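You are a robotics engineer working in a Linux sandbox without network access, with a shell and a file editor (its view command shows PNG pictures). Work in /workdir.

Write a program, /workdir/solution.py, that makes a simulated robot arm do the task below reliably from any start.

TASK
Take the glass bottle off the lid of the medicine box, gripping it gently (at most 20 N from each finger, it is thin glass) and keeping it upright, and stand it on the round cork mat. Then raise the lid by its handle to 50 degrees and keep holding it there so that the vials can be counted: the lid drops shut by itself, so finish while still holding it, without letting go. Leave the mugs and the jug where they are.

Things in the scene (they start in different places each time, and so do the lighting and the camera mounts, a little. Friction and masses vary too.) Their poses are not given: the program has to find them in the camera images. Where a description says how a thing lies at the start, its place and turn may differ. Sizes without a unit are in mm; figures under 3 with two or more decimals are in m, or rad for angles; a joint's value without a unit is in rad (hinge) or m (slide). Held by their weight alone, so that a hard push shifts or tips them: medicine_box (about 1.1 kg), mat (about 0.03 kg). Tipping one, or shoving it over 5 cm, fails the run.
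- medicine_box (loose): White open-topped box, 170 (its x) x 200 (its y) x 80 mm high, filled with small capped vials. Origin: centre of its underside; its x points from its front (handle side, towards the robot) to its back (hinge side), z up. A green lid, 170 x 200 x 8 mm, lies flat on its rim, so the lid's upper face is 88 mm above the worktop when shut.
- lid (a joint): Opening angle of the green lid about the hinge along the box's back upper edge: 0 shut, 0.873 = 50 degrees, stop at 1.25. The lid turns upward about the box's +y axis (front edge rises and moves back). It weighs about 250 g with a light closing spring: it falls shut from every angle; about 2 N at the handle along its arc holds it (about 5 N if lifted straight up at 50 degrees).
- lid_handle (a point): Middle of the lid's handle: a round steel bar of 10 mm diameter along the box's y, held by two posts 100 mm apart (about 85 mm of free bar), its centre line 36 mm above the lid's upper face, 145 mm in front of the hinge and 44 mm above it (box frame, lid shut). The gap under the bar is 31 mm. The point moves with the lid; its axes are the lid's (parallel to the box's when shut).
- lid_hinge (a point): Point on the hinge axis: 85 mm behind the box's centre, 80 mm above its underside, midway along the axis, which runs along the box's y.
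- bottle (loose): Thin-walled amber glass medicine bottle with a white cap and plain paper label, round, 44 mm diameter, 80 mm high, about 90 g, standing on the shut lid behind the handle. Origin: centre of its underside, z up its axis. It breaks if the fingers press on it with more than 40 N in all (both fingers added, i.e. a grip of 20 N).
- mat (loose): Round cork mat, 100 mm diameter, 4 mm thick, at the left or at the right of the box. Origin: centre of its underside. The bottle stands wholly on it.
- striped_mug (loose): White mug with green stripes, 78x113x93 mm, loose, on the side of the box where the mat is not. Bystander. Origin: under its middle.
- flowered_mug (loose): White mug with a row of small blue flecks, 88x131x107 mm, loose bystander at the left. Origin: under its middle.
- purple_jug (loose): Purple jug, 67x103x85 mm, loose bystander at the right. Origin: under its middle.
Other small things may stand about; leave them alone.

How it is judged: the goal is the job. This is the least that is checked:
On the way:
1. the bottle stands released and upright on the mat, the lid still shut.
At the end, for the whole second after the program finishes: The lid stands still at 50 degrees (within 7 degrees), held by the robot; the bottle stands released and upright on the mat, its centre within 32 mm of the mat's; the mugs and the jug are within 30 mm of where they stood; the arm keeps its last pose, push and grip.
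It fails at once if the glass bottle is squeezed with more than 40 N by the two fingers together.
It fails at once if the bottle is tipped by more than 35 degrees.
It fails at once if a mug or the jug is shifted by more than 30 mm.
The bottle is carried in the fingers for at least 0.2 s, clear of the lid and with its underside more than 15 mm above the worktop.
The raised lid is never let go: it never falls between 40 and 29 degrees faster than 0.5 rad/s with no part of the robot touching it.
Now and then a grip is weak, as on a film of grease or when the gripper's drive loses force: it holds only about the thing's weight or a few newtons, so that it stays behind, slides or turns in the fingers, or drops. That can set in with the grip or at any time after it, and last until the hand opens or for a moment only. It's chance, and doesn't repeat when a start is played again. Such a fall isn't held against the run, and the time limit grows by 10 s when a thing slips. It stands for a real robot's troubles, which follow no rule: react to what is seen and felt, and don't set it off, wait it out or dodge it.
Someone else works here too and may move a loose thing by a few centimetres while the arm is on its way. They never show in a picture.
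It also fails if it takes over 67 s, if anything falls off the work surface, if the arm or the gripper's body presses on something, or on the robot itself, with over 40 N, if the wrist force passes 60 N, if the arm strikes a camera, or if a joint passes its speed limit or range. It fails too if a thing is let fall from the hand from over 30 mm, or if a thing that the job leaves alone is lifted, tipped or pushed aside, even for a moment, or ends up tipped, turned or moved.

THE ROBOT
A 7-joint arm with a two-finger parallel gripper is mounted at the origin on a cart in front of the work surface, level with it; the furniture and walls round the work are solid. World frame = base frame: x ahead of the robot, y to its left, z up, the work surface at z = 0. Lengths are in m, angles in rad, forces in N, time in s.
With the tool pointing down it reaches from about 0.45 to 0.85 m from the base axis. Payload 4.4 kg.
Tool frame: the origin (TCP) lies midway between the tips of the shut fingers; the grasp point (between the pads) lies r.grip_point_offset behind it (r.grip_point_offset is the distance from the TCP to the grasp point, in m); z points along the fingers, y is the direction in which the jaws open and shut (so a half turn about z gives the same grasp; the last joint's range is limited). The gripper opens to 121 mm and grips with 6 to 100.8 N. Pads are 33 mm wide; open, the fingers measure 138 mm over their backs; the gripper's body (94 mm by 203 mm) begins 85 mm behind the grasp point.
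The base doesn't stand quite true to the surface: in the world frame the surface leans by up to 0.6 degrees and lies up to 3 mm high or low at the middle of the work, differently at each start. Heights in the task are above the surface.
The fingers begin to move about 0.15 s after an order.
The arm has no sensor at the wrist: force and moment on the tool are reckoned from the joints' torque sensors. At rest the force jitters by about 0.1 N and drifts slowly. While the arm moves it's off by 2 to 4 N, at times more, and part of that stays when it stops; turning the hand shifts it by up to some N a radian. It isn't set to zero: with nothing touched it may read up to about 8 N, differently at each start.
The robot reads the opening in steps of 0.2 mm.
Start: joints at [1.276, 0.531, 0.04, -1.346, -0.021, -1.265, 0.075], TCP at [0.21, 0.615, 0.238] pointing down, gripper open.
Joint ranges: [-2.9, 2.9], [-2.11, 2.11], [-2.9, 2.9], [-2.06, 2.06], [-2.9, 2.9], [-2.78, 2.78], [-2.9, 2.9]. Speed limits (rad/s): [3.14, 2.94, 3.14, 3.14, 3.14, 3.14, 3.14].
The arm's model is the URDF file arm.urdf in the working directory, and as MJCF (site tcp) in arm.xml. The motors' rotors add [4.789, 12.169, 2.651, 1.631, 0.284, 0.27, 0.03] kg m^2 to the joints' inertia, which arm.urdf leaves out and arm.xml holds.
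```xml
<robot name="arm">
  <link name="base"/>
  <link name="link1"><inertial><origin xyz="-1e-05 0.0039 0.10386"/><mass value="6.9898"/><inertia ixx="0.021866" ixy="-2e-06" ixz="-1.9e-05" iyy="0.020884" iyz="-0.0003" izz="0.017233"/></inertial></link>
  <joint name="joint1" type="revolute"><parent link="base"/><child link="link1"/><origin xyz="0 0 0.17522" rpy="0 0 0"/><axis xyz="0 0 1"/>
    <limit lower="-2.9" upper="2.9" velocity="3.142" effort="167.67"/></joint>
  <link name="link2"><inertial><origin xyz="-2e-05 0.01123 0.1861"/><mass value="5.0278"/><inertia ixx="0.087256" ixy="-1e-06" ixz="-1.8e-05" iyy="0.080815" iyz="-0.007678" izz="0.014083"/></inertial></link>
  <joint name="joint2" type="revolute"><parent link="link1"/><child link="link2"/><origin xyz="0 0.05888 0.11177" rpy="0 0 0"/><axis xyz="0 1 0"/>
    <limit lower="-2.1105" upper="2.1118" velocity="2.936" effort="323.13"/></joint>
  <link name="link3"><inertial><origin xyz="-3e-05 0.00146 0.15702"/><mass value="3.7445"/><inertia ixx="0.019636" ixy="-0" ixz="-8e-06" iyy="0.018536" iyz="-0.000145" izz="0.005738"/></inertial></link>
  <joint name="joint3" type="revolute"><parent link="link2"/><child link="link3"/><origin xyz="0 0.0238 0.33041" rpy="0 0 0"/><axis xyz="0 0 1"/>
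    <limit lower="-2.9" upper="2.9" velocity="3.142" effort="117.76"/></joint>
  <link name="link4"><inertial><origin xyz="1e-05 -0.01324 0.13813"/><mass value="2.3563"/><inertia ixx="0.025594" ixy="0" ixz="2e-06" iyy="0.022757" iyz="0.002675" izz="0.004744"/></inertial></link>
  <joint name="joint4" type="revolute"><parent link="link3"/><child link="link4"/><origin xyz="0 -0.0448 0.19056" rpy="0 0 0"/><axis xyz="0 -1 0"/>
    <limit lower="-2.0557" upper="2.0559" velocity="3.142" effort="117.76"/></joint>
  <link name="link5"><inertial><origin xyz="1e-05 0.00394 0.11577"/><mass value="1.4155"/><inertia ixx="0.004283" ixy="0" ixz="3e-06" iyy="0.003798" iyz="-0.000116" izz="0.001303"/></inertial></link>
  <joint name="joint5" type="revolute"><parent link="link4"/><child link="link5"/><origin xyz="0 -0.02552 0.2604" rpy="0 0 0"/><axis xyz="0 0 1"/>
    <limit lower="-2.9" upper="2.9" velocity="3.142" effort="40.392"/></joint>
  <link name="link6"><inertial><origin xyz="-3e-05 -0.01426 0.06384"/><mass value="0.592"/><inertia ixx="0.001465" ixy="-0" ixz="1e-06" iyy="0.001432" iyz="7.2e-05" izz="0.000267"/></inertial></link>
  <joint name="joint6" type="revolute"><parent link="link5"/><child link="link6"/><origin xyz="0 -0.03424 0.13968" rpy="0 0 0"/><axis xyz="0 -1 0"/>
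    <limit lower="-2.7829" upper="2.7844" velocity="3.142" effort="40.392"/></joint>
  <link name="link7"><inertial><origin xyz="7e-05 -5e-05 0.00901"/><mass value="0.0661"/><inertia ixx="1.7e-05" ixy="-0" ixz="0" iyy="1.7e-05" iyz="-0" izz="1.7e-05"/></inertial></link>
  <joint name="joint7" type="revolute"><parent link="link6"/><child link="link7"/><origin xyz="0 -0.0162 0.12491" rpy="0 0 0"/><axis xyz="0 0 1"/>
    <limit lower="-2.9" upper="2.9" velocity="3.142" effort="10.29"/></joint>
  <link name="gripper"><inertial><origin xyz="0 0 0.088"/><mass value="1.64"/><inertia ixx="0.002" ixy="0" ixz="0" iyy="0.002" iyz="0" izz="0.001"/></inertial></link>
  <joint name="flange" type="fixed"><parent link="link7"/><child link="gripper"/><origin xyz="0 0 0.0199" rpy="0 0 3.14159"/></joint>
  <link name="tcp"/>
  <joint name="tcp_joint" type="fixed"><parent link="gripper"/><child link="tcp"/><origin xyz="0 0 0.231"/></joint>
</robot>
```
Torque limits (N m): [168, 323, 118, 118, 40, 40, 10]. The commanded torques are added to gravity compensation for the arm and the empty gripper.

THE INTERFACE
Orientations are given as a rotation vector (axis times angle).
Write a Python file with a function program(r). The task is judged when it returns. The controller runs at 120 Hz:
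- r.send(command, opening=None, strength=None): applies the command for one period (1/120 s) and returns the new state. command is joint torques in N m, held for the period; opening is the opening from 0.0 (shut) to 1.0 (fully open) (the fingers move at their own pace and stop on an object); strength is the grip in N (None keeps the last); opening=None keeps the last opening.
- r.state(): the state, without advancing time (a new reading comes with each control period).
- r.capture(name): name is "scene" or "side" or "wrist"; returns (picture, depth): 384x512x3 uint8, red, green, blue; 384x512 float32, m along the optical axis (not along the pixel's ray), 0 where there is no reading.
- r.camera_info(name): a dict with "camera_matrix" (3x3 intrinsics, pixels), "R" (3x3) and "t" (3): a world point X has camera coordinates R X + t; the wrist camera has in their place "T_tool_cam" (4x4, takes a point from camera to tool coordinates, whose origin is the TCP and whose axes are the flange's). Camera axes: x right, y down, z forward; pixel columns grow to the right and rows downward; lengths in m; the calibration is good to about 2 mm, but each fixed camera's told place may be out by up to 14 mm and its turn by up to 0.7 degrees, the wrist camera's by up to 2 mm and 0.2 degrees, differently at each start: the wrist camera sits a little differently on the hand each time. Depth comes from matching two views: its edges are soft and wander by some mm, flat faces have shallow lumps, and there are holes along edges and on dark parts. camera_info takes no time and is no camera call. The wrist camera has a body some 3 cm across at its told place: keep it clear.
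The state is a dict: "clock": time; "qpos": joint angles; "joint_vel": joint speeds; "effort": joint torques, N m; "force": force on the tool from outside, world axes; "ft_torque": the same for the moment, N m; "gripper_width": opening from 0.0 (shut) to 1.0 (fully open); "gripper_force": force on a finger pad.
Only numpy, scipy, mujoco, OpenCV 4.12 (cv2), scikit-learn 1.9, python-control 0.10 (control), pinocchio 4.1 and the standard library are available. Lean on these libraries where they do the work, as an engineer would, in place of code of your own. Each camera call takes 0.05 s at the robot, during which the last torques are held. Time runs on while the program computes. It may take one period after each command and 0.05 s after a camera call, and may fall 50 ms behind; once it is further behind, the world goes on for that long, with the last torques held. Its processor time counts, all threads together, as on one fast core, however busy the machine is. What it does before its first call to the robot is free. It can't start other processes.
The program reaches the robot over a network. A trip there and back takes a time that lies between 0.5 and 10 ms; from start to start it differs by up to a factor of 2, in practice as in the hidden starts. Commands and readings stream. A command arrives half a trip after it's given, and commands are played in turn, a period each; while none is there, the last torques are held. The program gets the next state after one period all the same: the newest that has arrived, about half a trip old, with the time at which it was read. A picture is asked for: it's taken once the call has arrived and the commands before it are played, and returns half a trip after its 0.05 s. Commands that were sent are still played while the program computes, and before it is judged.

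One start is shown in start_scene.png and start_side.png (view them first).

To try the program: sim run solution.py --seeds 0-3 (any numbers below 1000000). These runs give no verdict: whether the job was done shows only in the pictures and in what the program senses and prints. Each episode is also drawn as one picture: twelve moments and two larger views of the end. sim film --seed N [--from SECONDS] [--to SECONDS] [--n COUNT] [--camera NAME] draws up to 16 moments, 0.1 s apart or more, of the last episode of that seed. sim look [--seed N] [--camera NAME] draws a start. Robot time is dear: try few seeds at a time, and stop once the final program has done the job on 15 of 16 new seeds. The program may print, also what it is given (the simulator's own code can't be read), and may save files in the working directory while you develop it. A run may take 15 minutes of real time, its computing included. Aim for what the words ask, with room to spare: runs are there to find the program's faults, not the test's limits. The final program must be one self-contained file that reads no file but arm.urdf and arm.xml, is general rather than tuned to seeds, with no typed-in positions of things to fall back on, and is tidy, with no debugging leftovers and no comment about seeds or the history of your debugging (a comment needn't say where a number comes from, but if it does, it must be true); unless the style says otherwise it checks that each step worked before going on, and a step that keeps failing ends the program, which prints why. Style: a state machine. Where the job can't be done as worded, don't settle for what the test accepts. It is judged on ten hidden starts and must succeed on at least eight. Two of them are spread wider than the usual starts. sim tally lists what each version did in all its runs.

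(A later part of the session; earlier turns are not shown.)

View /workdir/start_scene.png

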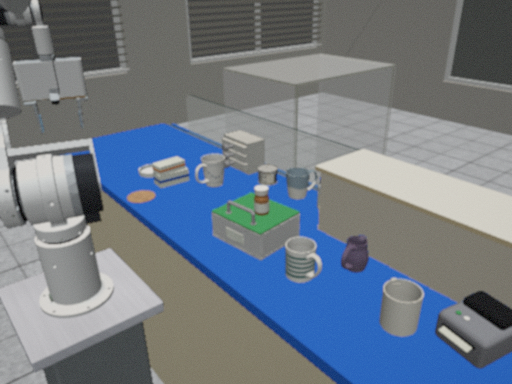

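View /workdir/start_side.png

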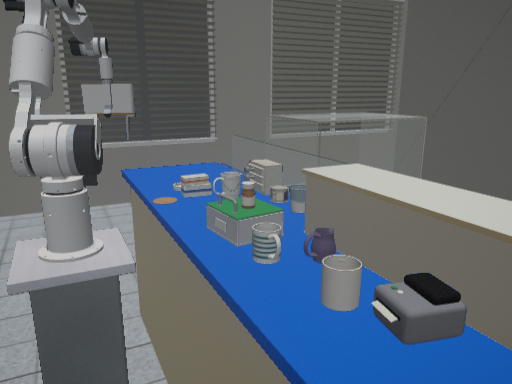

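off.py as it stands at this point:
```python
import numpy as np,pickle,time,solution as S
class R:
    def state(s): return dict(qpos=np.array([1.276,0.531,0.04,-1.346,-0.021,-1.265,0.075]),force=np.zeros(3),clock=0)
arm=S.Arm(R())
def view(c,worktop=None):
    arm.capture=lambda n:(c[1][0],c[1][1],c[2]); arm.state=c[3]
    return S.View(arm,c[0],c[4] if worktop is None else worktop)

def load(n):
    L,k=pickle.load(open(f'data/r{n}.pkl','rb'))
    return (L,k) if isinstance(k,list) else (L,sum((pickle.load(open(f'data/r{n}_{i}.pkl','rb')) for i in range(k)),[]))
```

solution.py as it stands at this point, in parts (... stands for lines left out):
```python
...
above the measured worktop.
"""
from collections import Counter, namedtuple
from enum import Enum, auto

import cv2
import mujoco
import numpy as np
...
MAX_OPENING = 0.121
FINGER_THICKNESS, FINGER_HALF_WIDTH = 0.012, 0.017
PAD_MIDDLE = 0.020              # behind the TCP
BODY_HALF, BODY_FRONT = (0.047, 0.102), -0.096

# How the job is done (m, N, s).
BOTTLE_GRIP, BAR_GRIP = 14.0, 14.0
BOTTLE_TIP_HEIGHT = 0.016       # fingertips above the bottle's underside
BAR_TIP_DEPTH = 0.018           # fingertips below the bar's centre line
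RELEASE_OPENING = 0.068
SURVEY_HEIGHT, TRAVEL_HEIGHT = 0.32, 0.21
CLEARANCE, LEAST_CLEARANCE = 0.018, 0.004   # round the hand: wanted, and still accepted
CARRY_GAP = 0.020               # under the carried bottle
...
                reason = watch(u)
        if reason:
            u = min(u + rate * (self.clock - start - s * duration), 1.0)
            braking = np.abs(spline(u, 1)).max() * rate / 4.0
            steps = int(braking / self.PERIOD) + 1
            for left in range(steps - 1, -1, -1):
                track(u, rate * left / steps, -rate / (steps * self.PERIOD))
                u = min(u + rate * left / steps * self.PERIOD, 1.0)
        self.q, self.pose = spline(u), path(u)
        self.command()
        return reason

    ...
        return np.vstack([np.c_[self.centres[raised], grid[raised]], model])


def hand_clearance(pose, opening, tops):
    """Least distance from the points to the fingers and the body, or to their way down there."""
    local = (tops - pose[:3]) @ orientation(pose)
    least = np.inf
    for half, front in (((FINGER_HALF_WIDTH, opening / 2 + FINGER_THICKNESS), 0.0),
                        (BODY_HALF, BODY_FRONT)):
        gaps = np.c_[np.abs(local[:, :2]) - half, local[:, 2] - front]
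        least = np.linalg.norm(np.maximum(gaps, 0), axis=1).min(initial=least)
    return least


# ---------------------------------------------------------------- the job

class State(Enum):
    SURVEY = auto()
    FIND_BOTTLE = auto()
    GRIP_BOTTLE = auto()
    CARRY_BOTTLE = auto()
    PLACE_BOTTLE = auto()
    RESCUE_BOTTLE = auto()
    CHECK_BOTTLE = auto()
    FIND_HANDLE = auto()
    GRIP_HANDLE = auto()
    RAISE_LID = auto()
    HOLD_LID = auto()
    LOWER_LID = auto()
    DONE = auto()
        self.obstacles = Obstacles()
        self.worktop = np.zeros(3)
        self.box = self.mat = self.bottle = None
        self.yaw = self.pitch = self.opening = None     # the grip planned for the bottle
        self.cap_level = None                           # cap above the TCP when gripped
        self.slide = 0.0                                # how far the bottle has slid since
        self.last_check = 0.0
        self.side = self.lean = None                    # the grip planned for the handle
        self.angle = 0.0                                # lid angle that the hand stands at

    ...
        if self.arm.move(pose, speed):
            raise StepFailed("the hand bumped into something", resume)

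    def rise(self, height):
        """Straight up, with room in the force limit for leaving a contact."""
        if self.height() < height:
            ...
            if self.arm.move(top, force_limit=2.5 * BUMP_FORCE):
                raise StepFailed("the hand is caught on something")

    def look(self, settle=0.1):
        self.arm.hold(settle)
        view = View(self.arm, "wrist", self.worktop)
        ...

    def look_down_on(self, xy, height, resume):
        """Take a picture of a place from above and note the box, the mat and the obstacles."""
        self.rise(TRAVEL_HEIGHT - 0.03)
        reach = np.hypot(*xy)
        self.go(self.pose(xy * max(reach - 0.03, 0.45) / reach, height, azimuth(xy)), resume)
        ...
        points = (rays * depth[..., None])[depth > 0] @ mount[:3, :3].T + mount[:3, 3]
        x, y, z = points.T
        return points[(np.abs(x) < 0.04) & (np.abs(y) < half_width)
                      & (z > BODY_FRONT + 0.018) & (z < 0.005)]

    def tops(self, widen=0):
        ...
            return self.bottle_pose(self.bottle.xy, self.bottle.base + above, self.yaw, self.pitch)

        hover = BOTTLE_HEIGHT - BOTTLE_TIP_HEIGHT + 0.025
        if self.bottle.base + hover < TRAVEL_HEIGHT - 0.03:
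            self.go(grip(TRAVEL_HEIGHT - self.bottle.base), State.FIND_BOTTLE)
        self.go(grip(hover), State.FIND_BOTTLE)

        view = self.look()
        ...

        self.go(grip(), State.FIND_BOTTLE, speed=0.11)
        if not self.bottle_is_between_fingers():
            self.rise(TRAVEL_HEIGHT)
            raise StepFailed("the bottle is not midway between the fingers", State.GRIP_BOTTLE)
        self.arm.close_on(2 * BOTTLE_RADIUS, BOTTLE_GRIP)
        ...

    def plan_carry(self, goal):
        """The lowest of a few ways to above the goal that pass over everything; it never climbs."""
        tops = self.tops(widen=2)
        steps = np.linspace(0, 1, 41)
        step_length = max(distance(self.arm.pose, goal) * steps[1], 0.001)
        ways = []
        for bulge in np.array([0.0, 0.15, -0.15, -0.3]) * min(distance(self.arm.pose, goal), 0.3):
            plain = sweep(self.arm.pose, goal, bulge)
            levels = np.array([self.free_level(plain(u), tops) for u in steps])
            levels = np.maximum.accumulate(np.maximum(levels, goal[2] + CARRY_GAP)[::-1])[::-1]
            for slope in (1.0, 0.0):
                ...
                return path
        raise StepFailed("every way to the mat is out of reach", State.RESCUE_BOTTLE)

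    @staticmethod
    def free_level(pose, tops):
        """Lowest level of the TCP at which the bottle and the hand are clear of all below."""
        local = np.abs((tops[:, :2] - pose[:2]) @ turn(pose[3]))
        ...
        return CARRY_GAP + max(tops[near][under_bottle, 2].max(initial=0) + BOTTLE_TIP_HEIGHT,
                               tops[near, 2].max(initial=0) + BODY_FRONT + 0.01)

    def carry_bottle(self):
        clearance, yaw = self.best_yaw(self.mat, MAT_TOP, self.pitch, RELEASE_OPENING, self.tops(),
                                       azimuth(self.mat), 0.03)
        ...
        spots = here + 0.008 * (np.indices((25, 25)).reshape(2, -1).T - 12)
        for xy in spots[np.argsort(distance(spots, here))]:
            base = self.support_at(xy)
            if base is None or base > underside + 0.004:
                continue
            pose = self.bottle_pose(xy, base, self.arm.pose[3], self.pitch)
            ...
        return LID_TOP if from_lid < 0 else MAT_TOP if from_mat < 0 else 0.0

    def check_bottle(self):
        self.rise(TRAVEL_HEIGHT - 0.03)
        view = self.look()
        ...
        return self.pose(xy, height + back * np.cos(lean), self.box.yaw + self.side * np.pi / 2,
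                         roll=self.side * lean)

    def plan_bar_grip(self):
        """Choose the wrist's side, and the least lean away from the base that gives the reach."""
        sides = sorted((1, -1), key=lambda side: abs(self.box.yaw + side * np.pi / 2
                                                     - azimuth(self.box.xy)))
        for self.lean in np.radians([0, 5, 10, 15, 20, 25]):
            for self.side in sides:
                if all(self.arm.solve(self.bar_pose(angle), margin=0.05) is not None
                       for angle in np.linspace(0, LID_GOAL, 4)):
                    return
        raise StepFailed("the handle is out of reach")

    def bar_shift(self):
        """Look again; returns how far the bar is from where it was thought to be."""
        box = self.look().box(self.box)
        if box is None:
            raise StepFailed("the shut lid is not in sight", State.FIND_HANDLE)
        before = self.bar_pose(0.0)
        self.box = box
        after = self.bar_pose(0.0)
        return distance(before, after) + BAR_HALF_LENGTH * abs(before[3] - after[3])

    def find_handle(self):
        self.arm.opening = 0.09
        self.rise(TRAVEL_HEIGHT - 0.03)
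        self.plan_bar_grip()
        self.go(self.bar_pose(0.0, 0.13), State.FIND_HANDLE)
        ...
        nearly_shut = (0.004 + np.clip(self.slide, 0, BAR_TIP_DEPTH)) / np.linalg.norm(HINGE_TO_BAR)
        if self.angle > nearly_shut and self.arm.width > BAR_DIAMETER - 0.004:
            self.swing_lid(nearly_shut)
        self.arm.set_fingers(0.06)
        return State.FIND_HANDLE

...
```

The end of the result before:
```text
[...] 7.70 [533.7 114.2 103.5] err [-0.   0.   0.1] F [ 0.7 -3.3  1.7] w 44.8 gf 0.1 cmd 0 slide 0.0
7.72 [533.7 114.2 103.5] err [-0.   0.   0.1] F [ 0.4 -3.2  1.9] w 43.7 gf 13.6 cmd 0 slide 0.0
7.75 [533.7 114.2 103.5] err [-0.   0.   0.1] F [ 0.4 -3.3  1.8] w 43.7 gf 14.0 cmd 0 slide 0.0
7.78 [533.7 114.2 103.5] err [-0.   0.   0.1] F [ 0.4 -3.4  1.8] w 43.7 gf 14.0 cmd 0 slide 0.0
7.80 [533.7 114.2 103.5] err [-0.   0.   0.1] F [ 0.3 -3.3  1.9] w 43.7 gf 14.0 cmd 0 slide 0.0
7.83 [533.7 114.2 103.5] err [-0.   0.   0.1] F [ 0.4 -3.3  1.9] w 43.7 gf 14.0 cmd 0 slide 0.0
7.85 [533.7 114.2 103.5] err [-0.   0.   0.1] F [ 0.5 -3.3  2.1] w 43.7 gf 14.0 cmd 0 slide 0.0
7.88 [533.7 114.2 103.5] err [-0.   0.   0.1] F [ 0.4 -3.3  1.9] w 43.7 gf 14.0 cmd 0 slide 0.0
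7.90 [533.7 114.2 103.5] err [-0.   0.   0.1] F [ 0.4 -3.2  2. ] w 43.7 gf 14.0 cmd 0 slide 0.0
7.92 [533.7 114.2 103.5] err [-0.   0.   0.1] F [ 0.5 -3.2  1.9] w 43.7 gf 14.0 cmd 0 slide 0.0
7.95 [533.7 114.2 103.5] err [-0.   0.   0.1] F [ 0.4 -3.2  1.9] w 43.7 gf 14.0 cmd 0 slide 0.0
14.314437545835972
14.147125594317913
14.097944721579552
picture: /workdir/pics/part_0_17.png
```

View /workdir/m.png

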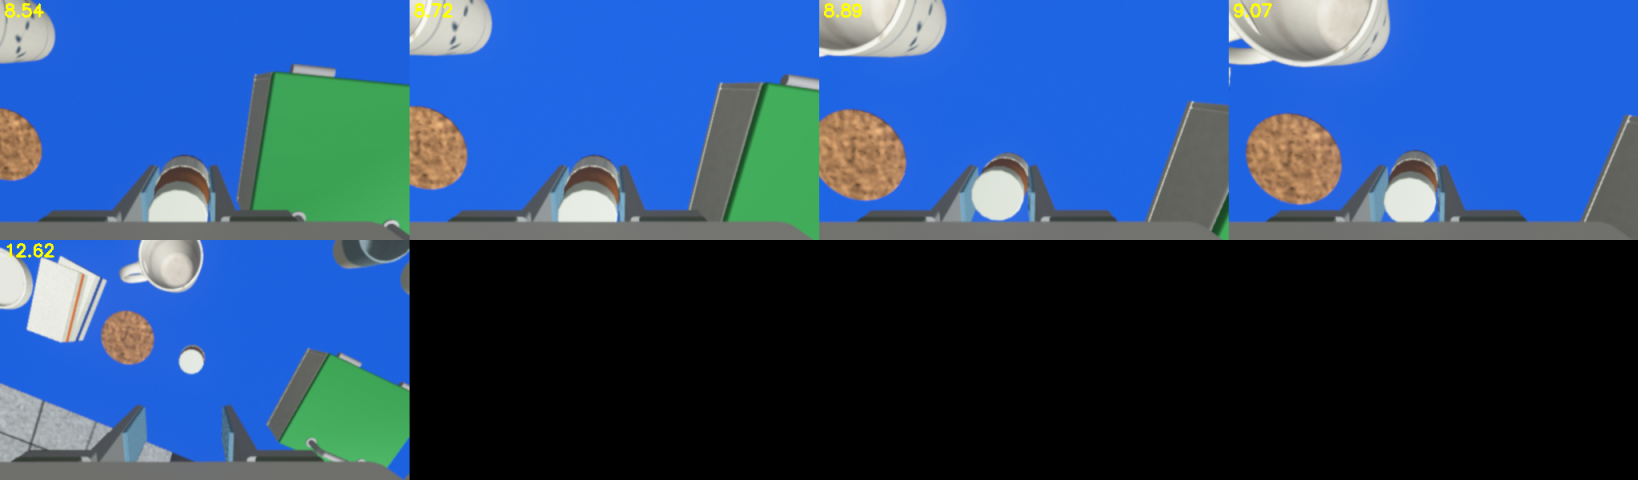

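```bash
cd /workdir; python3 - <<'E'
from off import *
for n in ('9148','5675','5357','6668','2027','0359'): print([c[2]['T_tool_cam'][:3,3].round(4) for c in load(n)[1] if c[0]=='wrist'][0])
s=open('solution.py').read()
def rep(a,b,n=1):
    global s
    assert s.count(a)==n,(s.count(a),a)
    s=s.replace(a,b)
def span(a,b,new):
    global s
    i=s.index(a); j=s.index(b,i); s=s[:i]+new+s[j:]
rep("BODY_HALF, BODY_FRONT = (0.047, 0.102), -0.096\n",'''Part = namedtuple("Part", "x half front")   # in the tool's frame: centre, half sizes, lowest z
BODY = Part(0.0, (0.047, 0.102), -0.096)
CAMERA = Part(0.084, (0.022, 0.038), -0.190)
''')
rep("(z > BODY_FRONT + 0.018)","(z > BODY.front + 0.018)")
span("def hand_clearance","# ---------------------------------------------------------------- the job",'''def hand_clearance(pose, opening, tops):
    """Least distance from the points to the hand, or to its way down to the pose."""
    local = (tops - pose[:3]) @ orientation(pose)
    fingers = Part(0.0, (FINGER_HALF_WIDTH, opening / 2 + FINGER_THICKNESS), 0.0)
    least = np.inf
    for part in (fingers, BODY, CAMERA):
        gaps = np.c_[np.abs(local[:, :2] - (part.x, 0)) - part.half, local[:, 2] - part.front]
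        least = np.linalg.norm(np.maximum(gaps, 0), axis=1).min(initial=least)
    return least


def free_level(pose, tops):
    """Lowest level of the TCP at which the hand and the bottle in it pass over the points."""
    tops = tops[distance(tops, pose) < 0.2]
    under = distance(tops, pose) < BOTTLE_RADIUS + FINGER_THICKNESS + 0.012
    level = tops[under, 2].max(initial=0) + BOTTLE_TIP_HEIGHT
    local = (tops[:, :2] - pose[:2]) @ turn(pose[3])
    for part in (BODY, CAMERA):
        ahead, below = turn(pose[4]) @ (part.x, part.front)
        under = np.all(np.abs(local - (ahead, 0)) < np.add(part.half, CLEARANCE), axis=1)
        level = max(level, tops[under, 2].max(initial=0) + below + part.half[0] * np.sin(pose[4]))
    return level + CARRY_GAP


''')
span("    @staticmethod\n    def free_level","    def carry_bottle","")
rep("self.free_level(","free_level(")
rep('''        tops = self.tops(widen=2)
''','''        tops = self.tops(widen=2)
        span = distance(self.arm.pose, goal)
        tops = tops[distance(tops, (self.arm.pose + goal) / 2) < span / 2 + 0.25]
''')
rep("max(distance(self.arm.pose, goal) * steps[1], 0.001)","max(span * steps[1], 0.001)")
rep("min(distance(self.arm.pose, goal), 0.3)","min(span, 0.3)")
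rep("base > underside + 0.004","base > underside + 0.010")
rep("SURVEY_HEIGHT, TRAVEL_HEIGHT = 0.32, 0.21","SURVEY_HEIGHT, TRAVEL_HEIGHT = 0.32, 0.24")
rep('''        if self.bottle.base + hover < TRAVEL_HEIGHT - 0.03:
            self.go(grip(TRAVEL_HEIGHT - self.bottle.base), State.FIND_BOTTLE)
''','''        self.go(grip(TRAVEL_HEIGHT - self.bottle.base), State.FIND_BOTTLE)
''')
rep("self.rise(TRAVEL_HEIGHT - 0.03)","self.rise()",3)
rep("self.rise(TRAVEL_HEIGHT)","self.rise()")
span("    def rise(self","    def look(self",'''    def rise(self):
        """Straight up to travel height, with room in the force limit for leaving a contact."""
        way = TRAVEL_HEIGHT - self.height()
        if way > 0.005 and self.arm.move(at_level(self.arm.pose, self.arm.pose[2] + way),
                                         force_limit=2.5 * BUMP_FORCE):
            raise StepFailed("the hand is caught on something")

''')
rep('''* rate / 4.0
''','''* rate / (10.0 if reason == "contact" else 4.0)
''')
rep('''        self.q, self.pose = spline(u), path(u)
''','''        if reason == "contact":     # stay where the hand has got to, so as not to keep pushing
            passed = np.linspace(0, u, 200)
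            u = passed[np.argmin(np.linalg.norm(spline(passed) - self.state["qpos"], axis=1))]
        self.q, self.pose = spline(u), path(u)
''')
span("    def plan_bar_grip","    def bar_shift",'''    def plan_bar_grip(self):
        """Choose the wrist's side, the least lean that gives the reach, and the widest opening."""
        tops = self.obstacles.tops(self.box)
        is_bar = ((outside_rectangle(in_box_frame(self.box, tops[:, :2]), LID_HALF) < 0)
                  & (tops[:, 2] > LID_TOP))
        tops = self.tops()[~is_bar]
        sides = sorted((1, -1), key=lambda side: abs(self.box.yaw + side * np.pi / 2
                                                     - azimuth(self.box.xy)))
        for self.lean, self.side in product(np.radians([0, 5, 10, 15, 20, 25]), sides):
            if all(self.arm.solve(self.bar_pose(angle), margin=0.05) is not None
                   for angle in np.linspace(0, LID_GOAL, 4)):
                for self.opening in (0.09, 0.07, 0.05, 0.035):
                    if hand_clearance(self.bar_pose(0.0), self.opening, tops) > 0.007:
                        self.arm.opening = self.opening
                        return
        raise StepFailed("no room or no reach for the hand at the handle")

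''')
rep("from enum import Enum, auto\n","from enum import Enum, auto\nfrom itertools import product\n")
rep("        self.arm.opening = 0.09\n","")
rep("self.arm.set_fingers(0.06)","self.arm.set_fingers(self.opening)")
rep('''        self.yaw = self.pitch = self.opening = None     # the grip planned for the bottle
''','''        self.opening = None                             # of the fingers on the way to a grip
        self.yaw = self.pitch = None                    # the grip planned for the bottle
''')
rep("# how far the bottle has slid since","# how far the held thing has slid")
rep("        self.last_check = 0.0\n","        self.last_check = 0.0                           # when that was last looked at\n")
open('solution.py','w').write(s)
E
python3 an3.py | grep plan; sed -n '/^class State/,$p' solution.py; awk 'length>100' solution.py
```

```text
[ 0.0835  0.0148 -0.2111]
[ 0.0835  0.0148 -0.2111]
[ 0.0835  0.0148 -0.2111]
[ 0.0835  0.0148 -0.2111]
[ 0.0835  0.0148 -0.2111]
[ 0.0835  0.0148 -0.2111]
  plan 12.000000000000002 0.1 0.03 t 0.036 0.031 [0.124 0.124 0.124 0.124 0.124 0.124 0.114 0.089 0.061 0.044 0.041]
  plan 16.0 0.1 0.03 t 0.038 0.031 [0.123 0.123 0.123 0.123 0.123 0.123 0.113 0.089 0.063 0.043 0.039]
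  plan 12.000000000000002 0.1 0.03 t 0.031 0.035 [0.167 0.167 0.167 0.166 0.153 0.128 0.102 0.077 0.053 0.042 0.042]
  plan 4.0 0.1 0.03 t 0.016 0.038 [0.162 0.158 0.141 0.129 0.128 0.128 0.123 0.103 0.077 0.054 0.044]
  plan 0.0 0.1 0.03 t 0.007 0.044 [0.139 0.139 0.134 0.118 0.083 0.047 0.039 0.039 0.039 0.039 0.039]
  plan 4.0 0.1 0.024290346370745286 t 0.017 0.055 [0.244 0.244 0.243 0.223 0.187 0.164 0.16  0.16  0.16  0.159 0.157]
class State(Enum):
    SURVEY = auto()
    FIND_BOTTLE = auto()
    GRIP_BOTTLE = auto()
    CARRY_BOTTLE = auto()
    PLACE_BOTTLE = auto()
    RESCUE_BOTTLE = auto()
    CHECK_BOTTLE = auto()
    FIND_HANDLE = auto()
    GRIP_HANDLE = auto()
    RAISE_LID = auto()
    HOLD_LID = auto()
    LOWER_LID = auto()
    DONE = auto()


class Job:
    """The state machine: each state's method checks its own result and returns the next state."""

    def __init__(self, r):
        self.arm = Arm(r)
        self.failures = Counter()
        self.obstacles = Obstacles()
        self.worktop = np.zeros(3)
        self.box = self.mat = self.bottle = None
        self.opening = None                             # of the fingers on the way to a grip
        self.yaw = self.pitch = None                    # the grip planned for the bottle
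        self.cap_level = None                           # cap above the TCP when gripped
        self.slide = 0.0                                # how far the held thing has slid
        self.last_check = 0.0                           # when that was last looked at
        self.side = self.lean = None                    # the grip planned for the handle
        self.angle = 0.0                                # lid angle that the hand stands at

    def run(self):
        state = State.SURVEY
        while state is not State.DONE:
            print(f"{self.arm.clock:5.1f} s  {state.name}")
            try:
                state = getattr(self, state.name.lower())()
            except StepFailed as failure:
                self.failures[state] += 1
                if failure.resume is None or self.failures[state] >= MAX_FAILURES:
                    print(f"GAVE UP in {state.name}: {failure}")
                    self.arm.hold(0.2)
                    return
                print(f"         {failure}")
                state = failure.resume
        print(f"{self.arm.clock:5.1f} s  DONE")

    # ------------------------------------------------------------ shared moves and looks

    def pose(self, xy, height, yaw, pitch=0.0, roll=0.0):
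        return np.r_[xy, self.worktop @ np.r_[xy, 1] + height, yaw, pitch, roll]

    def height(self):
        return self.arm.pose[2] - self.worktop @ np.r_[self.arm.pose[:2], 1]

    def go(self, pose, resume, speed=0.35):
        if self.arm.move(pose, speed):
            raise StepFailed("the hand bumped into something", resume)

    def rise(self):
        """Straight up to travel height, with room in the force limit for leaving a contact."""
        way = TRAVEL_HEIGHT - self.height()
        if way > 0.005 and self.arm.move(at_level(self.arm.pose, self.arm.pose[2] + way),
                                         force_limit=2.5 * BUMP_FORCE):
            raise StepFailed("the hand is caught on something")

    def look(self, settle=0.1):
        self.arm.hold(settle)
        view = View(self.arm, "wrist", self.worktop)
        self.arm.hold(0.0)
        return view

    def look_down_on(self, xy, height, resume):
        """Take a picture of a place from above and note the box, the mat and the obstacles."""
        self.rise()
        reach = np.hypot(*xy)
        self.go(self.pose(xy * max(reach - 0.03, 0.45) / reach, height, azimuth(xy)), resume)
        view = self.look()
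        self.note(view)
        return view

    def note(self, view):
        self.obstacles.update(view)
        self.box = view.box(self.box) or self.box
        self.arm.hold(0.0)
        mat = view.mat()
        self.mat = self.mat if mat is None else mat
        self.arm.hold(0.0)

    def between_fingers(self, half_width):
        """A quick look at the gap between the fingers: the points there, in the tool's frame."""
        _, depth, info = self.arm.capture("wrist")
        self.last_check = self.arm.clock
        rays = pixel_rays(info["camera_matrix"], *(np.arange(0, n, 2) for n in depth.shape))
        depth, mount = depth[::2, ::2], info["T_tool_cam"]
        points = (rays * depth[..., None])[depth > 0] @ mount[:3, :3].T + mount[:3, 3]
        x, y, z = points.T
        return points[(np.abs(x) < 0.04) & (np.abs(y) < half_width)
                      & (z > BODY.front + 0.018) & (z < 0.005)]

    def tops(self, widen=0):
        """The obstacles' tops in world coordinates."""
        tops = self.obstacles.tops(self.box, widen)
        tops[:, 2] += np.c_[tops[:, :2], np.ones(len(tops))] @ self.worktop
        return tops

    # ------------------------------------------------------------ finding the things

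    def survey(self):
        """Place the box roughly with a fixed camera, then look beside it and at it with the wrist."""
        tries = self.failures[State.SURVEY]
        self.arm.hold(0.0)
        view = View(self.arm, "scene", self.worktop)
        if not tries:
            self.obstacles.set_furniture(view, self.arm.pose)
        rough = view.rough_box()
        if rough is None:
            rough = View(self.arm, "side", self.worktop).rough_box()
        if rough is None:
            raise StepFailed("the fixed cameras do not show the box", State.SURVEY)
        for side in (1, -1):
            if self.mat is None:
                beside = np.array([rough[0] - 0.05, side * (0.3 + 0.08 * (tries % 3))])
                self.look_down_on(beside, SURVEY_HEIGHT, State.SURVEY)
        view = self.look_down_on(rough, SURVEY_HEIGHT - 0.03 + 0.02 * tries, State.SURVEY)
        worktop = view.worktop()
        if worktop is None:
            raise StepFailed("the worktop does not show round the box", State.SURVEY)
        self.worktop = worktop
        view.set_worktop(worktop)
        self.box = view.box(self.box)
        if self.box is None or self.mat is None:
            raise StepFailed("the box or the mat was not found", State.SURVEY)
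        self.bottle = view.standing_bottle(self.box.xy, 0.12)
        if self.bottle is None:
            raise StepFailed("no bottle stands on the lid", State.SURVEY)
        return State.GRIP_BOTTLE

    def find_bottle(self):
        """Let go, back off and look for the bottle round where it was last."""
        self.arm.set_fingers(max(RELEASE_OPENING, self.arm.opening))
        view = self.look_down_on(self.bottle.xy, SURVEY_HEIGHT - 0.05, State.FIND_BOTTLE)
        bottle = view.standing_bottle(self.bottle.xy, 0.2)
        if bottle is None:
            raise StepFailed("the bottle does not stand anywhere in sight", State.FIND_BOTTLE)
        self.bottle = bottle
        return State.FIND_HANDLE if self.bottle_on_mat() else State.GRIP_BOTTLE

    def bottle_on_mat(self):
        return (distance(self.bottle.xy, self.mat) < MAT_RADIUS - BOTTLE_RADIUS - 0.010
                and self.bottle.base < 0.02)

    # ------------------------------------------------------------ the bottle

    def bottle_pose(self, xy, base, yaw, pitch):
        """Hand pose with the middle of the pads on the axis of a bottle standing at xy."""
        tips = xy - PAD_MIDDLE * np.tan(pitch) * turn(yaw)[:, 0]
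        return self.pose(tips, base + BOTTLE_TIP_HEIGHT, yaw, pitch)

    def best_yaw(self, xy, base, pitch, opening, tops, preferred, margin):
        """(clearance, yaw) for the hand on a bottle: clear enough, then near the preferred yaw."""
        floor = self.pose(xy, base, 0.0)[2]
        tops = tops[(distance(tops, xy) < 0.2) & (tops[:, 2] > floor + 0.008)]
        options = []
        for yaw in preferred + np.radians(np.arange(-105, 106, 15)):
            pose = self.bottle_pose(xy, base, yaw, pitch)
            options.append((min(hand_clearance(pose, opening, tops), 0.03), yaw, pose))
        options.sort(key=lambda option: 0.006 * abs(option[1] - preferred) - option[0])
        for clearance, yaw, pose in options:
            if self.arm.solve(pose, margin=margin) is not None:
                return clearance, yaw
        return -1.0, preferred

    def plan_bottle_grip(self):
        """Choose yaw, opening and pitch; the hand leans only if it has to for reach."""
        self.obstacles.forget_bottle(self.bottle.xy)
        tops = self.tops()
        plans = []
        for pitch in np.radians([0, 4, 8, 12, 16, 20]):
            at_mat, _ = self.best_yaw(self.mat, MAT_TOP, pitch, RELEASE_OPENING, tops,
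                                      azimuth(self.mat), 0.10)
            for opening in (0.100, RELEASE_OPENING):
                here, yaw = self.best_yaw(*self.bottle, pitch, opening, tops,
                                          azimuth(self.bottle.xy), 0.04)
                plans.append((min(here, at_mat, CLEARANCE), yaw, pitch, opening))
                self.arm.hold(0.0)
            if max(plan[0] for plan in plans) >= CLEARANCE:
                break
        clearance, self.yaw, self.pitch, self.opening = max(plans, key=lambda plan: plan[0])
        if clearance < LEAST_CLEARANCE:
            raise StepFailed("no room or no reach for the hand at the bottle or the mat",
                             State.FIND_BOTTLE)

    def grip_bottle(self):
        self.plan_bottle_grip()
        self.arm.opening = self.opening

        def grip(above=0.0):
            return self.bottle_pose(self.bottle.xy, self.bottle.base + above, self.yaw, self.pitch)

        hover = BOTTLE_HEIGHT - BOTTLE_TIP_HEIGHT + 0.025
        self.go(grip(TRAVEL_HEIGHT - self.bottle.base), State.FIND_BOTTLE)
        self.go(grip(hover), State.FIND_BOTTLE)

        view = self.look()
        self.note(view)
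        bottle = view.standing_bottle(self.bottle.xy, 0.08)
        if bottle is None:
            raise StepFailed("the bottle is not where it was", State.FIND_BOTTLE)
        shift, self.bottle = distance(bottle.xy, self.bottle.xy), bottle
        if shift > 0.008:
            raise StepFailed("the bottle has moved", State.GRIP_BOTTLE)

        self.go(grip(), State.FIND_BOTTLE, speed=0.11)
        if not self.bottle_is_between_fingers():
            self.rise()
            raise StepFailed("the bottle is not midway between the fingers", State.GRIP_BOTTLE)
        self.arm.close_on(2 * BOTTLE_RADIUS, BOTTLE_GRIP)
        self.cap_level, self.slide = self.cap_above_tips(), 0.0
        if (abs(self.arm.width - 2 * BOTTLE_RADIUS) > 0.003 or not self.arm.grip_is_firm
                or self.cap_level is None):
            raise StepFailed("the fingers have no firm hold of the bottle", State.FIND_BOTTLE)
        self.obstacles.forget_bottle(self.bottle.xy)
        return State.CARRY_BOTTLE

    def bottle_is_between_fingers(self):
        """Whether the bottle's wall shows where it should; the hand itself hides the cap."""
        self.arm.hold(0.05)
        local = self.between_fingers(self.opening / 2 - 0.008)
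        points = local @ orientation(self.arm.pose).T + self.arm.pose[:3]
        wall = (points[:, 2] > self.arm.pose[2]) & (points[:, 2] < self.arm.pose[2] + 0.03)
        misfit = np.abs(distance(points[wall], self.bottle.xy) - BOTTLE_RADIUS)
        return len(misfit) > 40 and np.percentile(misfit, 80) < 0.005

    def held_bottle_xy(self):
        return self.arm.pose[:2] + PAD_MIDDLE * np.tan(self.pitch) * turn(self.arm.pose[3])[:, 0]

    def cap_above_tips(self):
        """Level of the top of the bottle in the hand above the TCP; None if it is not there."""
        points = self.between_fingers(0.012)
        if len(points) < 40:
            return None
        return np.percentile(points @ [np.sin(self.pitch), 0, -np.cos(self.pitch)], 95)

    def measure_bottle_slide(self):
        level = self.cap_above_tips()
        self.slide = self.cap_level - (level or 0.0)

    def watch_bottle(self, _):
        """Reason to stop if the bottle is sliding or gone: by feel, and now and then by sight."""
        if self.arm.width < 2 * BOTTLE_RADIUS - 0.003 or not self.arm.grip_is_firm:
            return "the grip on the bottle has given way"
        if self.arm.clock - self.last_check > 0.12:
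            self.measure_bottle_slide()
            if self.slide > MAX_SLIDE:
                return f"the bottle slid {1000 * self.slide:.0f} mm in the fingers"
        return None

    def carry(self, path, duration):
        reason = self.arm.follow(path, duration, self.watch_bottle)
        if reason:
            raise StepFailed(reason, State.RESCUE_BOTTLE)

    def carry_to_level(self, z):
        way = abs(z - self.arm.pose[2])
        if way > 0.0005:
            self.carry(sweep(self.arm.pose, at_level(self.arm.pose, z)), 0.1 + 2.3 * np.sqrt(way))

    def plan_carry(self, goal):
        """The lowest of a few ways to above the goal that pass over everything; it never climbs."""
        tops = self.tops(widen=2)
        span = distance(self.arm.pose, goal)
        tops = tops[distance(tops, (self.arm.pose + goal) / 2) < span / 2 + 0.25]
        steps = np.linspace(0, 1, 41)
        step_length = max(span * steps[1], 0.001)
        ways = []
        for bulge in np.array([0.0, 0.15, -0.15, -0.3]) * min(span, 0.3):
            plain = sweep(self.arm.pose, goal, bulge)
            levels = np.array([free_level(plain(u), tops) for u in steps])
            levels = np.maximum.accumulate(np.maximum(levels, goal[2] + CARRY_GAP)[::-1])[::-1]
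            for slope in (1.0, 0.0):
                ramp = slope * step_length * np.arange(len(steps))
                ramped = np.maximum.accumulate(levels + ramp) - ramp
                delayed = np.r_[np.full(3, ramped[0]), ramped[:-3]]
                smooth = uniform_filter1d(delayed, 7, mode="nearest")
                ways.append((smooth.mean() + 0.1 * abs(bulge), plain, CubicSpline(steps, smooth)))
            self.arm.hold(0.0)
        for _, plain, level in sorted(ways, key=lambda way: way[0]):
            def path(u):
                return at_level(plain(u), level(u))
            if self.arm.joint_path(path) is not None:
                return path
        raise StepFailed("every way to the mat is out of reach", State.RESCUE_BOTTLE)

    def carry_bottle(self):
        clearance, yaw = self.best_yaw(self.mat, MAT_TOP, self.pitch, RELEASE_OPENING, self.tops(),
                                       azimuth(self.mat), 0.03)
        if clearance < LEAST_CLEARANCE:
            raise StepFailed("no room or no reach for the hand at the mat", State.RESCUE_BOTTLE)
        path = self.plan_carry(self.bottle_pose(self.mat, MAT_TOP, yaw, self.pitch))
        length = np.linalg.norm(np.diff([path(u)[:3] for u in np.linspace(0, 1, 9)], axis=0),
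                                axis=1).sum()
        self.carry_to_level(path(0.0)[2])
        self.carry(path, max(0.5 + length / 0.2, 1.2 * np.sqrt(abs(yaw - self.arm.pose[3]))))
        return State.PLACE_BOTTLE

    def mat_is_below(self):
        """Look past the held bottle; False if the mat does not show."""
        view = self.look(0.03)
        self.obstacles.update(view)
        self.obstacles.forget_bottle(self.held_bottle_xy())
        mat = view.mat()
        if mat is None:
            return False
        shift, self.mat = distance(mat, self.mat), mat
        if shift > 0.008:
            raise StepFailed("the mat has moved", State.CARRY_BOTTLE)
        return True

    def place_bottle(self):
        if not self.mat_is_below():
            self.carry_to_level(self.arm.pose[2] + 0.08)
            if not self.mat_is_below():
                raise StepFailed("the mat is not under the bottle", State.RESCUE_BOTTLE)
        goal = self.bottle_pose(self.mat, MAT_TOP, self.arm.pose[3], self.pitch)
        if hand_clearance(goal, RELEASE_OPENING, self.tops()) < LEAST_CLEARANCE:
            raise StepFailed("something is in the hand's way at the mat", State.CARRY_BOTTLE)
        if self.arm.pose[2] > goal[2] + 2 * CARRY_GAP:
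            self.carry_to_level(goal[2] + CARRY_GAP)
            self.mat_is_below()
        self.set_down(Bottle(self.mat, MAT_TOP))
        return State.CHECK_BOTTLE

    def set_down(self, place):
        """Lower the bottle until it is felt to stand, and let go."""
        pose = self.bottle_pose(*place, self.arm.pose[3], self.pitch)
        near = at_level(pose, min(self.arm.pose[2], pose[2] + max(self.slide, 0) + 0.005))
        if not self.arm.move(near, 0.15, force_limit=8.0):
            self.arm.move(at_level(pose, pose[2] - 0.001), 0.03, force_limit=5.0)
        self.arm.set_fingers(RELEASE_OPENING)
        self.bottle = place

    def rescue_bottle(self):
        """Stand a badly held bottle on the nearest free, flat spot, to grip it afresh."""
        here = self.held_bottle_xy()
        self.arm.hold(0.0)
        self.measure_bottle_slide()
        if self.slide >= self.cap_level or self.arm.width < CAP_RADIUS:
            self.bottle = Bottle(here, 0.0)
            return State.FIND_BOTTLE
        underside = self.height() - BOTTLE_TIP_HEIGHT - self.slide
        tops = self.tops()
        tops = tops[distance(tops, here) < 0.3]
        spots = here + 0.008 * (np.indices((25, 25)).reshape(2, -1).T - 12)
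        for xy in spots[np.argsort(distance(spots, here))]:
            base = self.support_at(xy)
            if base is None or base > underside + 0.010:
                continue
            pose = self.bottle_pose(xy, base, self.arm.pose[3], self.pitch)
            higher = tops[tops[:, 2] > pose[2] - BOTTLE_TIP_HEIGHT + 0.008]
            if (distance(higher, xy).min(initial=1) > BOTTLE_RADIUS + 0.008
                    and hand_clearance(pose, RELEASE_OPENING, higher) > LEAST_CLEARANCE
                    and (base > 0 or self.obstacles.on_worktop(xy))
                    and self.arm.solve(pose) is not None):
                self.arm.move(at_level(pose, self.arm.pose[2]), 0.2)
                self.set_down(Bottle(xy, base))
                return State.FIND_BOTTLE
        raise StepFailed("there is no free spot to stand the bottle on")

    def support_at(self, xy):
        """Height of the flat face that would carry the whole bottle at xy, or None at an edge."""
        from_lid = outside_rectangle(in_box_frame(self.box, xy), LID_HALF)
        from_mat = distance(xy, self.mat) - MAT_RADIUS
        if min(abs(from_lid), abs(from_mat)) < BOTTLE_RADIUS + 0.003:
            return None
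        return LID_TOP if from_lid < 0 else MAT_TOP if from_mat < 0 else 0.0

    def check_bottle(self):
        self.rise()
        view = self.look()
        bottle, mat = view.standing_bottle(self.bottle.xy, 0.08), view.mat()
        if bottle is None or mat is None:
            raise StepFailed("the bottle is not seen standing on the mat", State.FIND_BOTTLE)
        self.bottle, self.mat = bottle, mat
        print(f"         bottle {1000 * distance(bottle.xy, mat):.0f} mm from the mat's centre")
        if not self.bottle_on_mat():
            raise StepFailed("the bottle stands too near the mat's edge", State.FIND_BOTTLE)
        return State.FIND_HANDLE

    # ------------------------------------------------------------ the lid

    def bar_pose(self, angle, above=0.0):
        """Hand pose on the bar at a lid angle; any lean is given up as the lid rises.

        The bar turns between the pads and so rolls towards the tips; the hand makes up for that.
        """
        x, _, height = HINGE + Rotation.from_euler("y", angle).apply(HINGE_TO_BAR)
        lean = self.lean * (1 - angle / LID_GOAL)
        back = above - BAR_TIP_DEPTH + (angle + self.lean - lean) * BAR_DIAMETER / 2
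        xy = self.box.xy + turn(self.box.yaw)[:, 0] * (x + back * np.sin(lean))
        return self.pose(xy, height + back * np.cos(lean), self.box.yaw + self.side * np.pi / 2,
                         roll=self.side * lean)

    def plan_bar_grip(self):
        """Choose the wrist's side, the least lean that gives the reach, and the widest opening."""
        tops = self.obstacles.tops(self.box)
        is_bar = ((outside_rectangle(in_box_frame(self.box, tops[:, :2]), LID_HALF) < 0)
                  & (tops[:, 2] > LID_TOP))
        tops = self.tops()[~is_bar]
        sides = sorted((1, -1), key=lambda side: abs(self.box.yaw + side * np.pi / 2
                                                     - azimuth(self.box.xy)))
        for self.lean, self.side in product(np.radians([0, 5, 10, 15, 20, 25]), sides):
            if all(self.arm.solve(self.bar_pose(angle), margin=0.05) is not None
                   for angle in np.linspace(0, LID_GOAL, 4)):
                for self.opening in (0.09, 0.07, 0.05, 0.035):
                    if hand_clearance(self.bar_pose(0.0), self.opening, tops) > 0.007:
                        self.arm.opening = self.opening
                        return
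        raise StepFailed("no room or no reach for the hand at the handle")

    def bar_shift(self):
        """Look again; returns how far the bar is from where it was thought to be."""
        box = self.look().box(self.box)
        if box is None:
            raise StepFailed("the shut lid is not in sight", State.FIND_HANDLE)
        before = self.bar_pose(0.0)
        self.box = box
        after = self.bar_pose(0.0)
        return distance(before, after) + BAR_HALF_LENGTH * abs(before[3] - after[3])

    def find_handle(self):
        self.rise()
        self.plan_bar_grip()
        self.go(self.bar_pose(0.0, 0.13), State.FIND_HANDLE)
        self.bar_shift()
        return State.GRIP_HANDLE

    def grip_handle(self):
        self.plan_bar_grip()
        self.go(self.bar_pose(0.0, 0.045), State.FIND_HANDLE)
        if self.bar_shift() > 0.008:
            raise StepFailed("the box has moved", State.GRIP_HANDLE)
        self.go(self.bar_pose(0.0), State.FIND_HANDLE, speed=0.07)
        if self.bar_shift() > 0.005:
            raise StepFailed("the bar is not midway between the fingers", State.FIND_HANDLE)
        self.go(self.bar_pose(0.0), State.FIND_HANDLE)
        self.arm.close_on(BAR_DIAMETER, BAR_GRIP)
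        self.angle = self.slide = 0.0
        if abs(self.arm.width - BAR_DIAMETER) > 0.003 or not self.arm.grip_is_firm:
            raise StepFailed("the fingers have no firm hold of the bar", State.LOWER_LID)
        return State.RAISE_LID

    def watch_bar(self):
        """Reason to stop if the bar is sliding or gone: by feel, and now and then by sight."""
        if abs(self.arm.width - BAR_DIAMETER) > 0.004 or not self.arm.grip_is_firm:
            return "the grip on the bar has given way"
        if self.arm.clock - self.last_check > 0.2:
            points = self.between_fingers(0.003)
            points = points[points[:, 0] > FINGER_HALF_WIDTH + 0.004]
            depth = -np.median(points[:, 2]) - BAR_DIAMETER / 2 if len(points) > 10 else 0.0
            self.slide = BAR_TIP_DEPTH - self.angle * BAR_DIAMETER / 2 - depth
            if self.slide > MAX_SLIDE:
                return f"the bar slid {1000 * self.slide:.0f} mm in the fingers"
        return None

    def swing_lid(self, angle, watch=None):
        """Move the hand along the bar's arc; returns the reason if it had to stop."""
        start = self.angle

        def on_the_way(u):
            self.angle = start + u * (angle - start)
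            return watch and watch()

        return self.arm.follow(lambda u: self.bar_pose(start + u * (angle - start)),
                               max(0.6, 3.2 * np.sqrt(abs(angle - start))), on_the_way)

    def raise_lid(self):
        reason = self.swing_lid(LID_GOAL, self.watch_bar)
        if reason:
            raise StepFailed(reason, State.LOWER_LID)
        return State.HOLD_LID

    def hold_lid(self):
        """See that the lid stands still at the goal, and that the bar stays in the fingers."""
        seen = []
        for _ in range(2):
            seen.append(self.look(0.3).lid_angle(self.box))
            reason = self.watch_bar()
            if reason or seen[-1] is None:
                raise StepFailed(reason or "the lid is not in sight", State.LOWER_LID)
        error = seen[1] - LID_GOAL
        print(f"         lid at {np.degrees(seen[1]):.1f} degrees")
        if abs(error) > np.radians(12) or abs(seen[1] - seen[0]) > np.radians(1):
            raise StepFailed("the lid does not stay with the hand", State.LOWER_LID)
        if abs(error) > np.radians(2):
            reason = self.swing_lid(self.angle - error, self.watch_bar)
            if reason:
                raise StepFailed(reason, State.LOWER_LID)
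            raise StepFailed("the lid's angle needed trimming", State.HOLD_LID)
        return State.DONE

    def lower_lid(self):
        """Take a badly held lid back down before letting go; if it has fallen, just open."""
        nearly_shut = (0.004 + np.clip(self.slide, 0, BAR_TIP_DEPTH)) / np.linalg.norm(HINGE_TO_BAR)
        if self.angle > nearly_shut and self.arm.width > BAR_DIAMETER - 0.004:
            self.swing_lid(nearly_shut)
        self.arm.set_fingers(self.opening)
        return State.FIND_HANDLE


def program(r):
    Job(r).run()
        """Spline u -> joint angles from here along a path, or None if some of it is out of reach."""
        """Stand still. The last torque leaves out the noisy damping term, as it may be held long."""
        """Place the box roughly with a fixed camera, then look beside it and at it with the wrist."""
```

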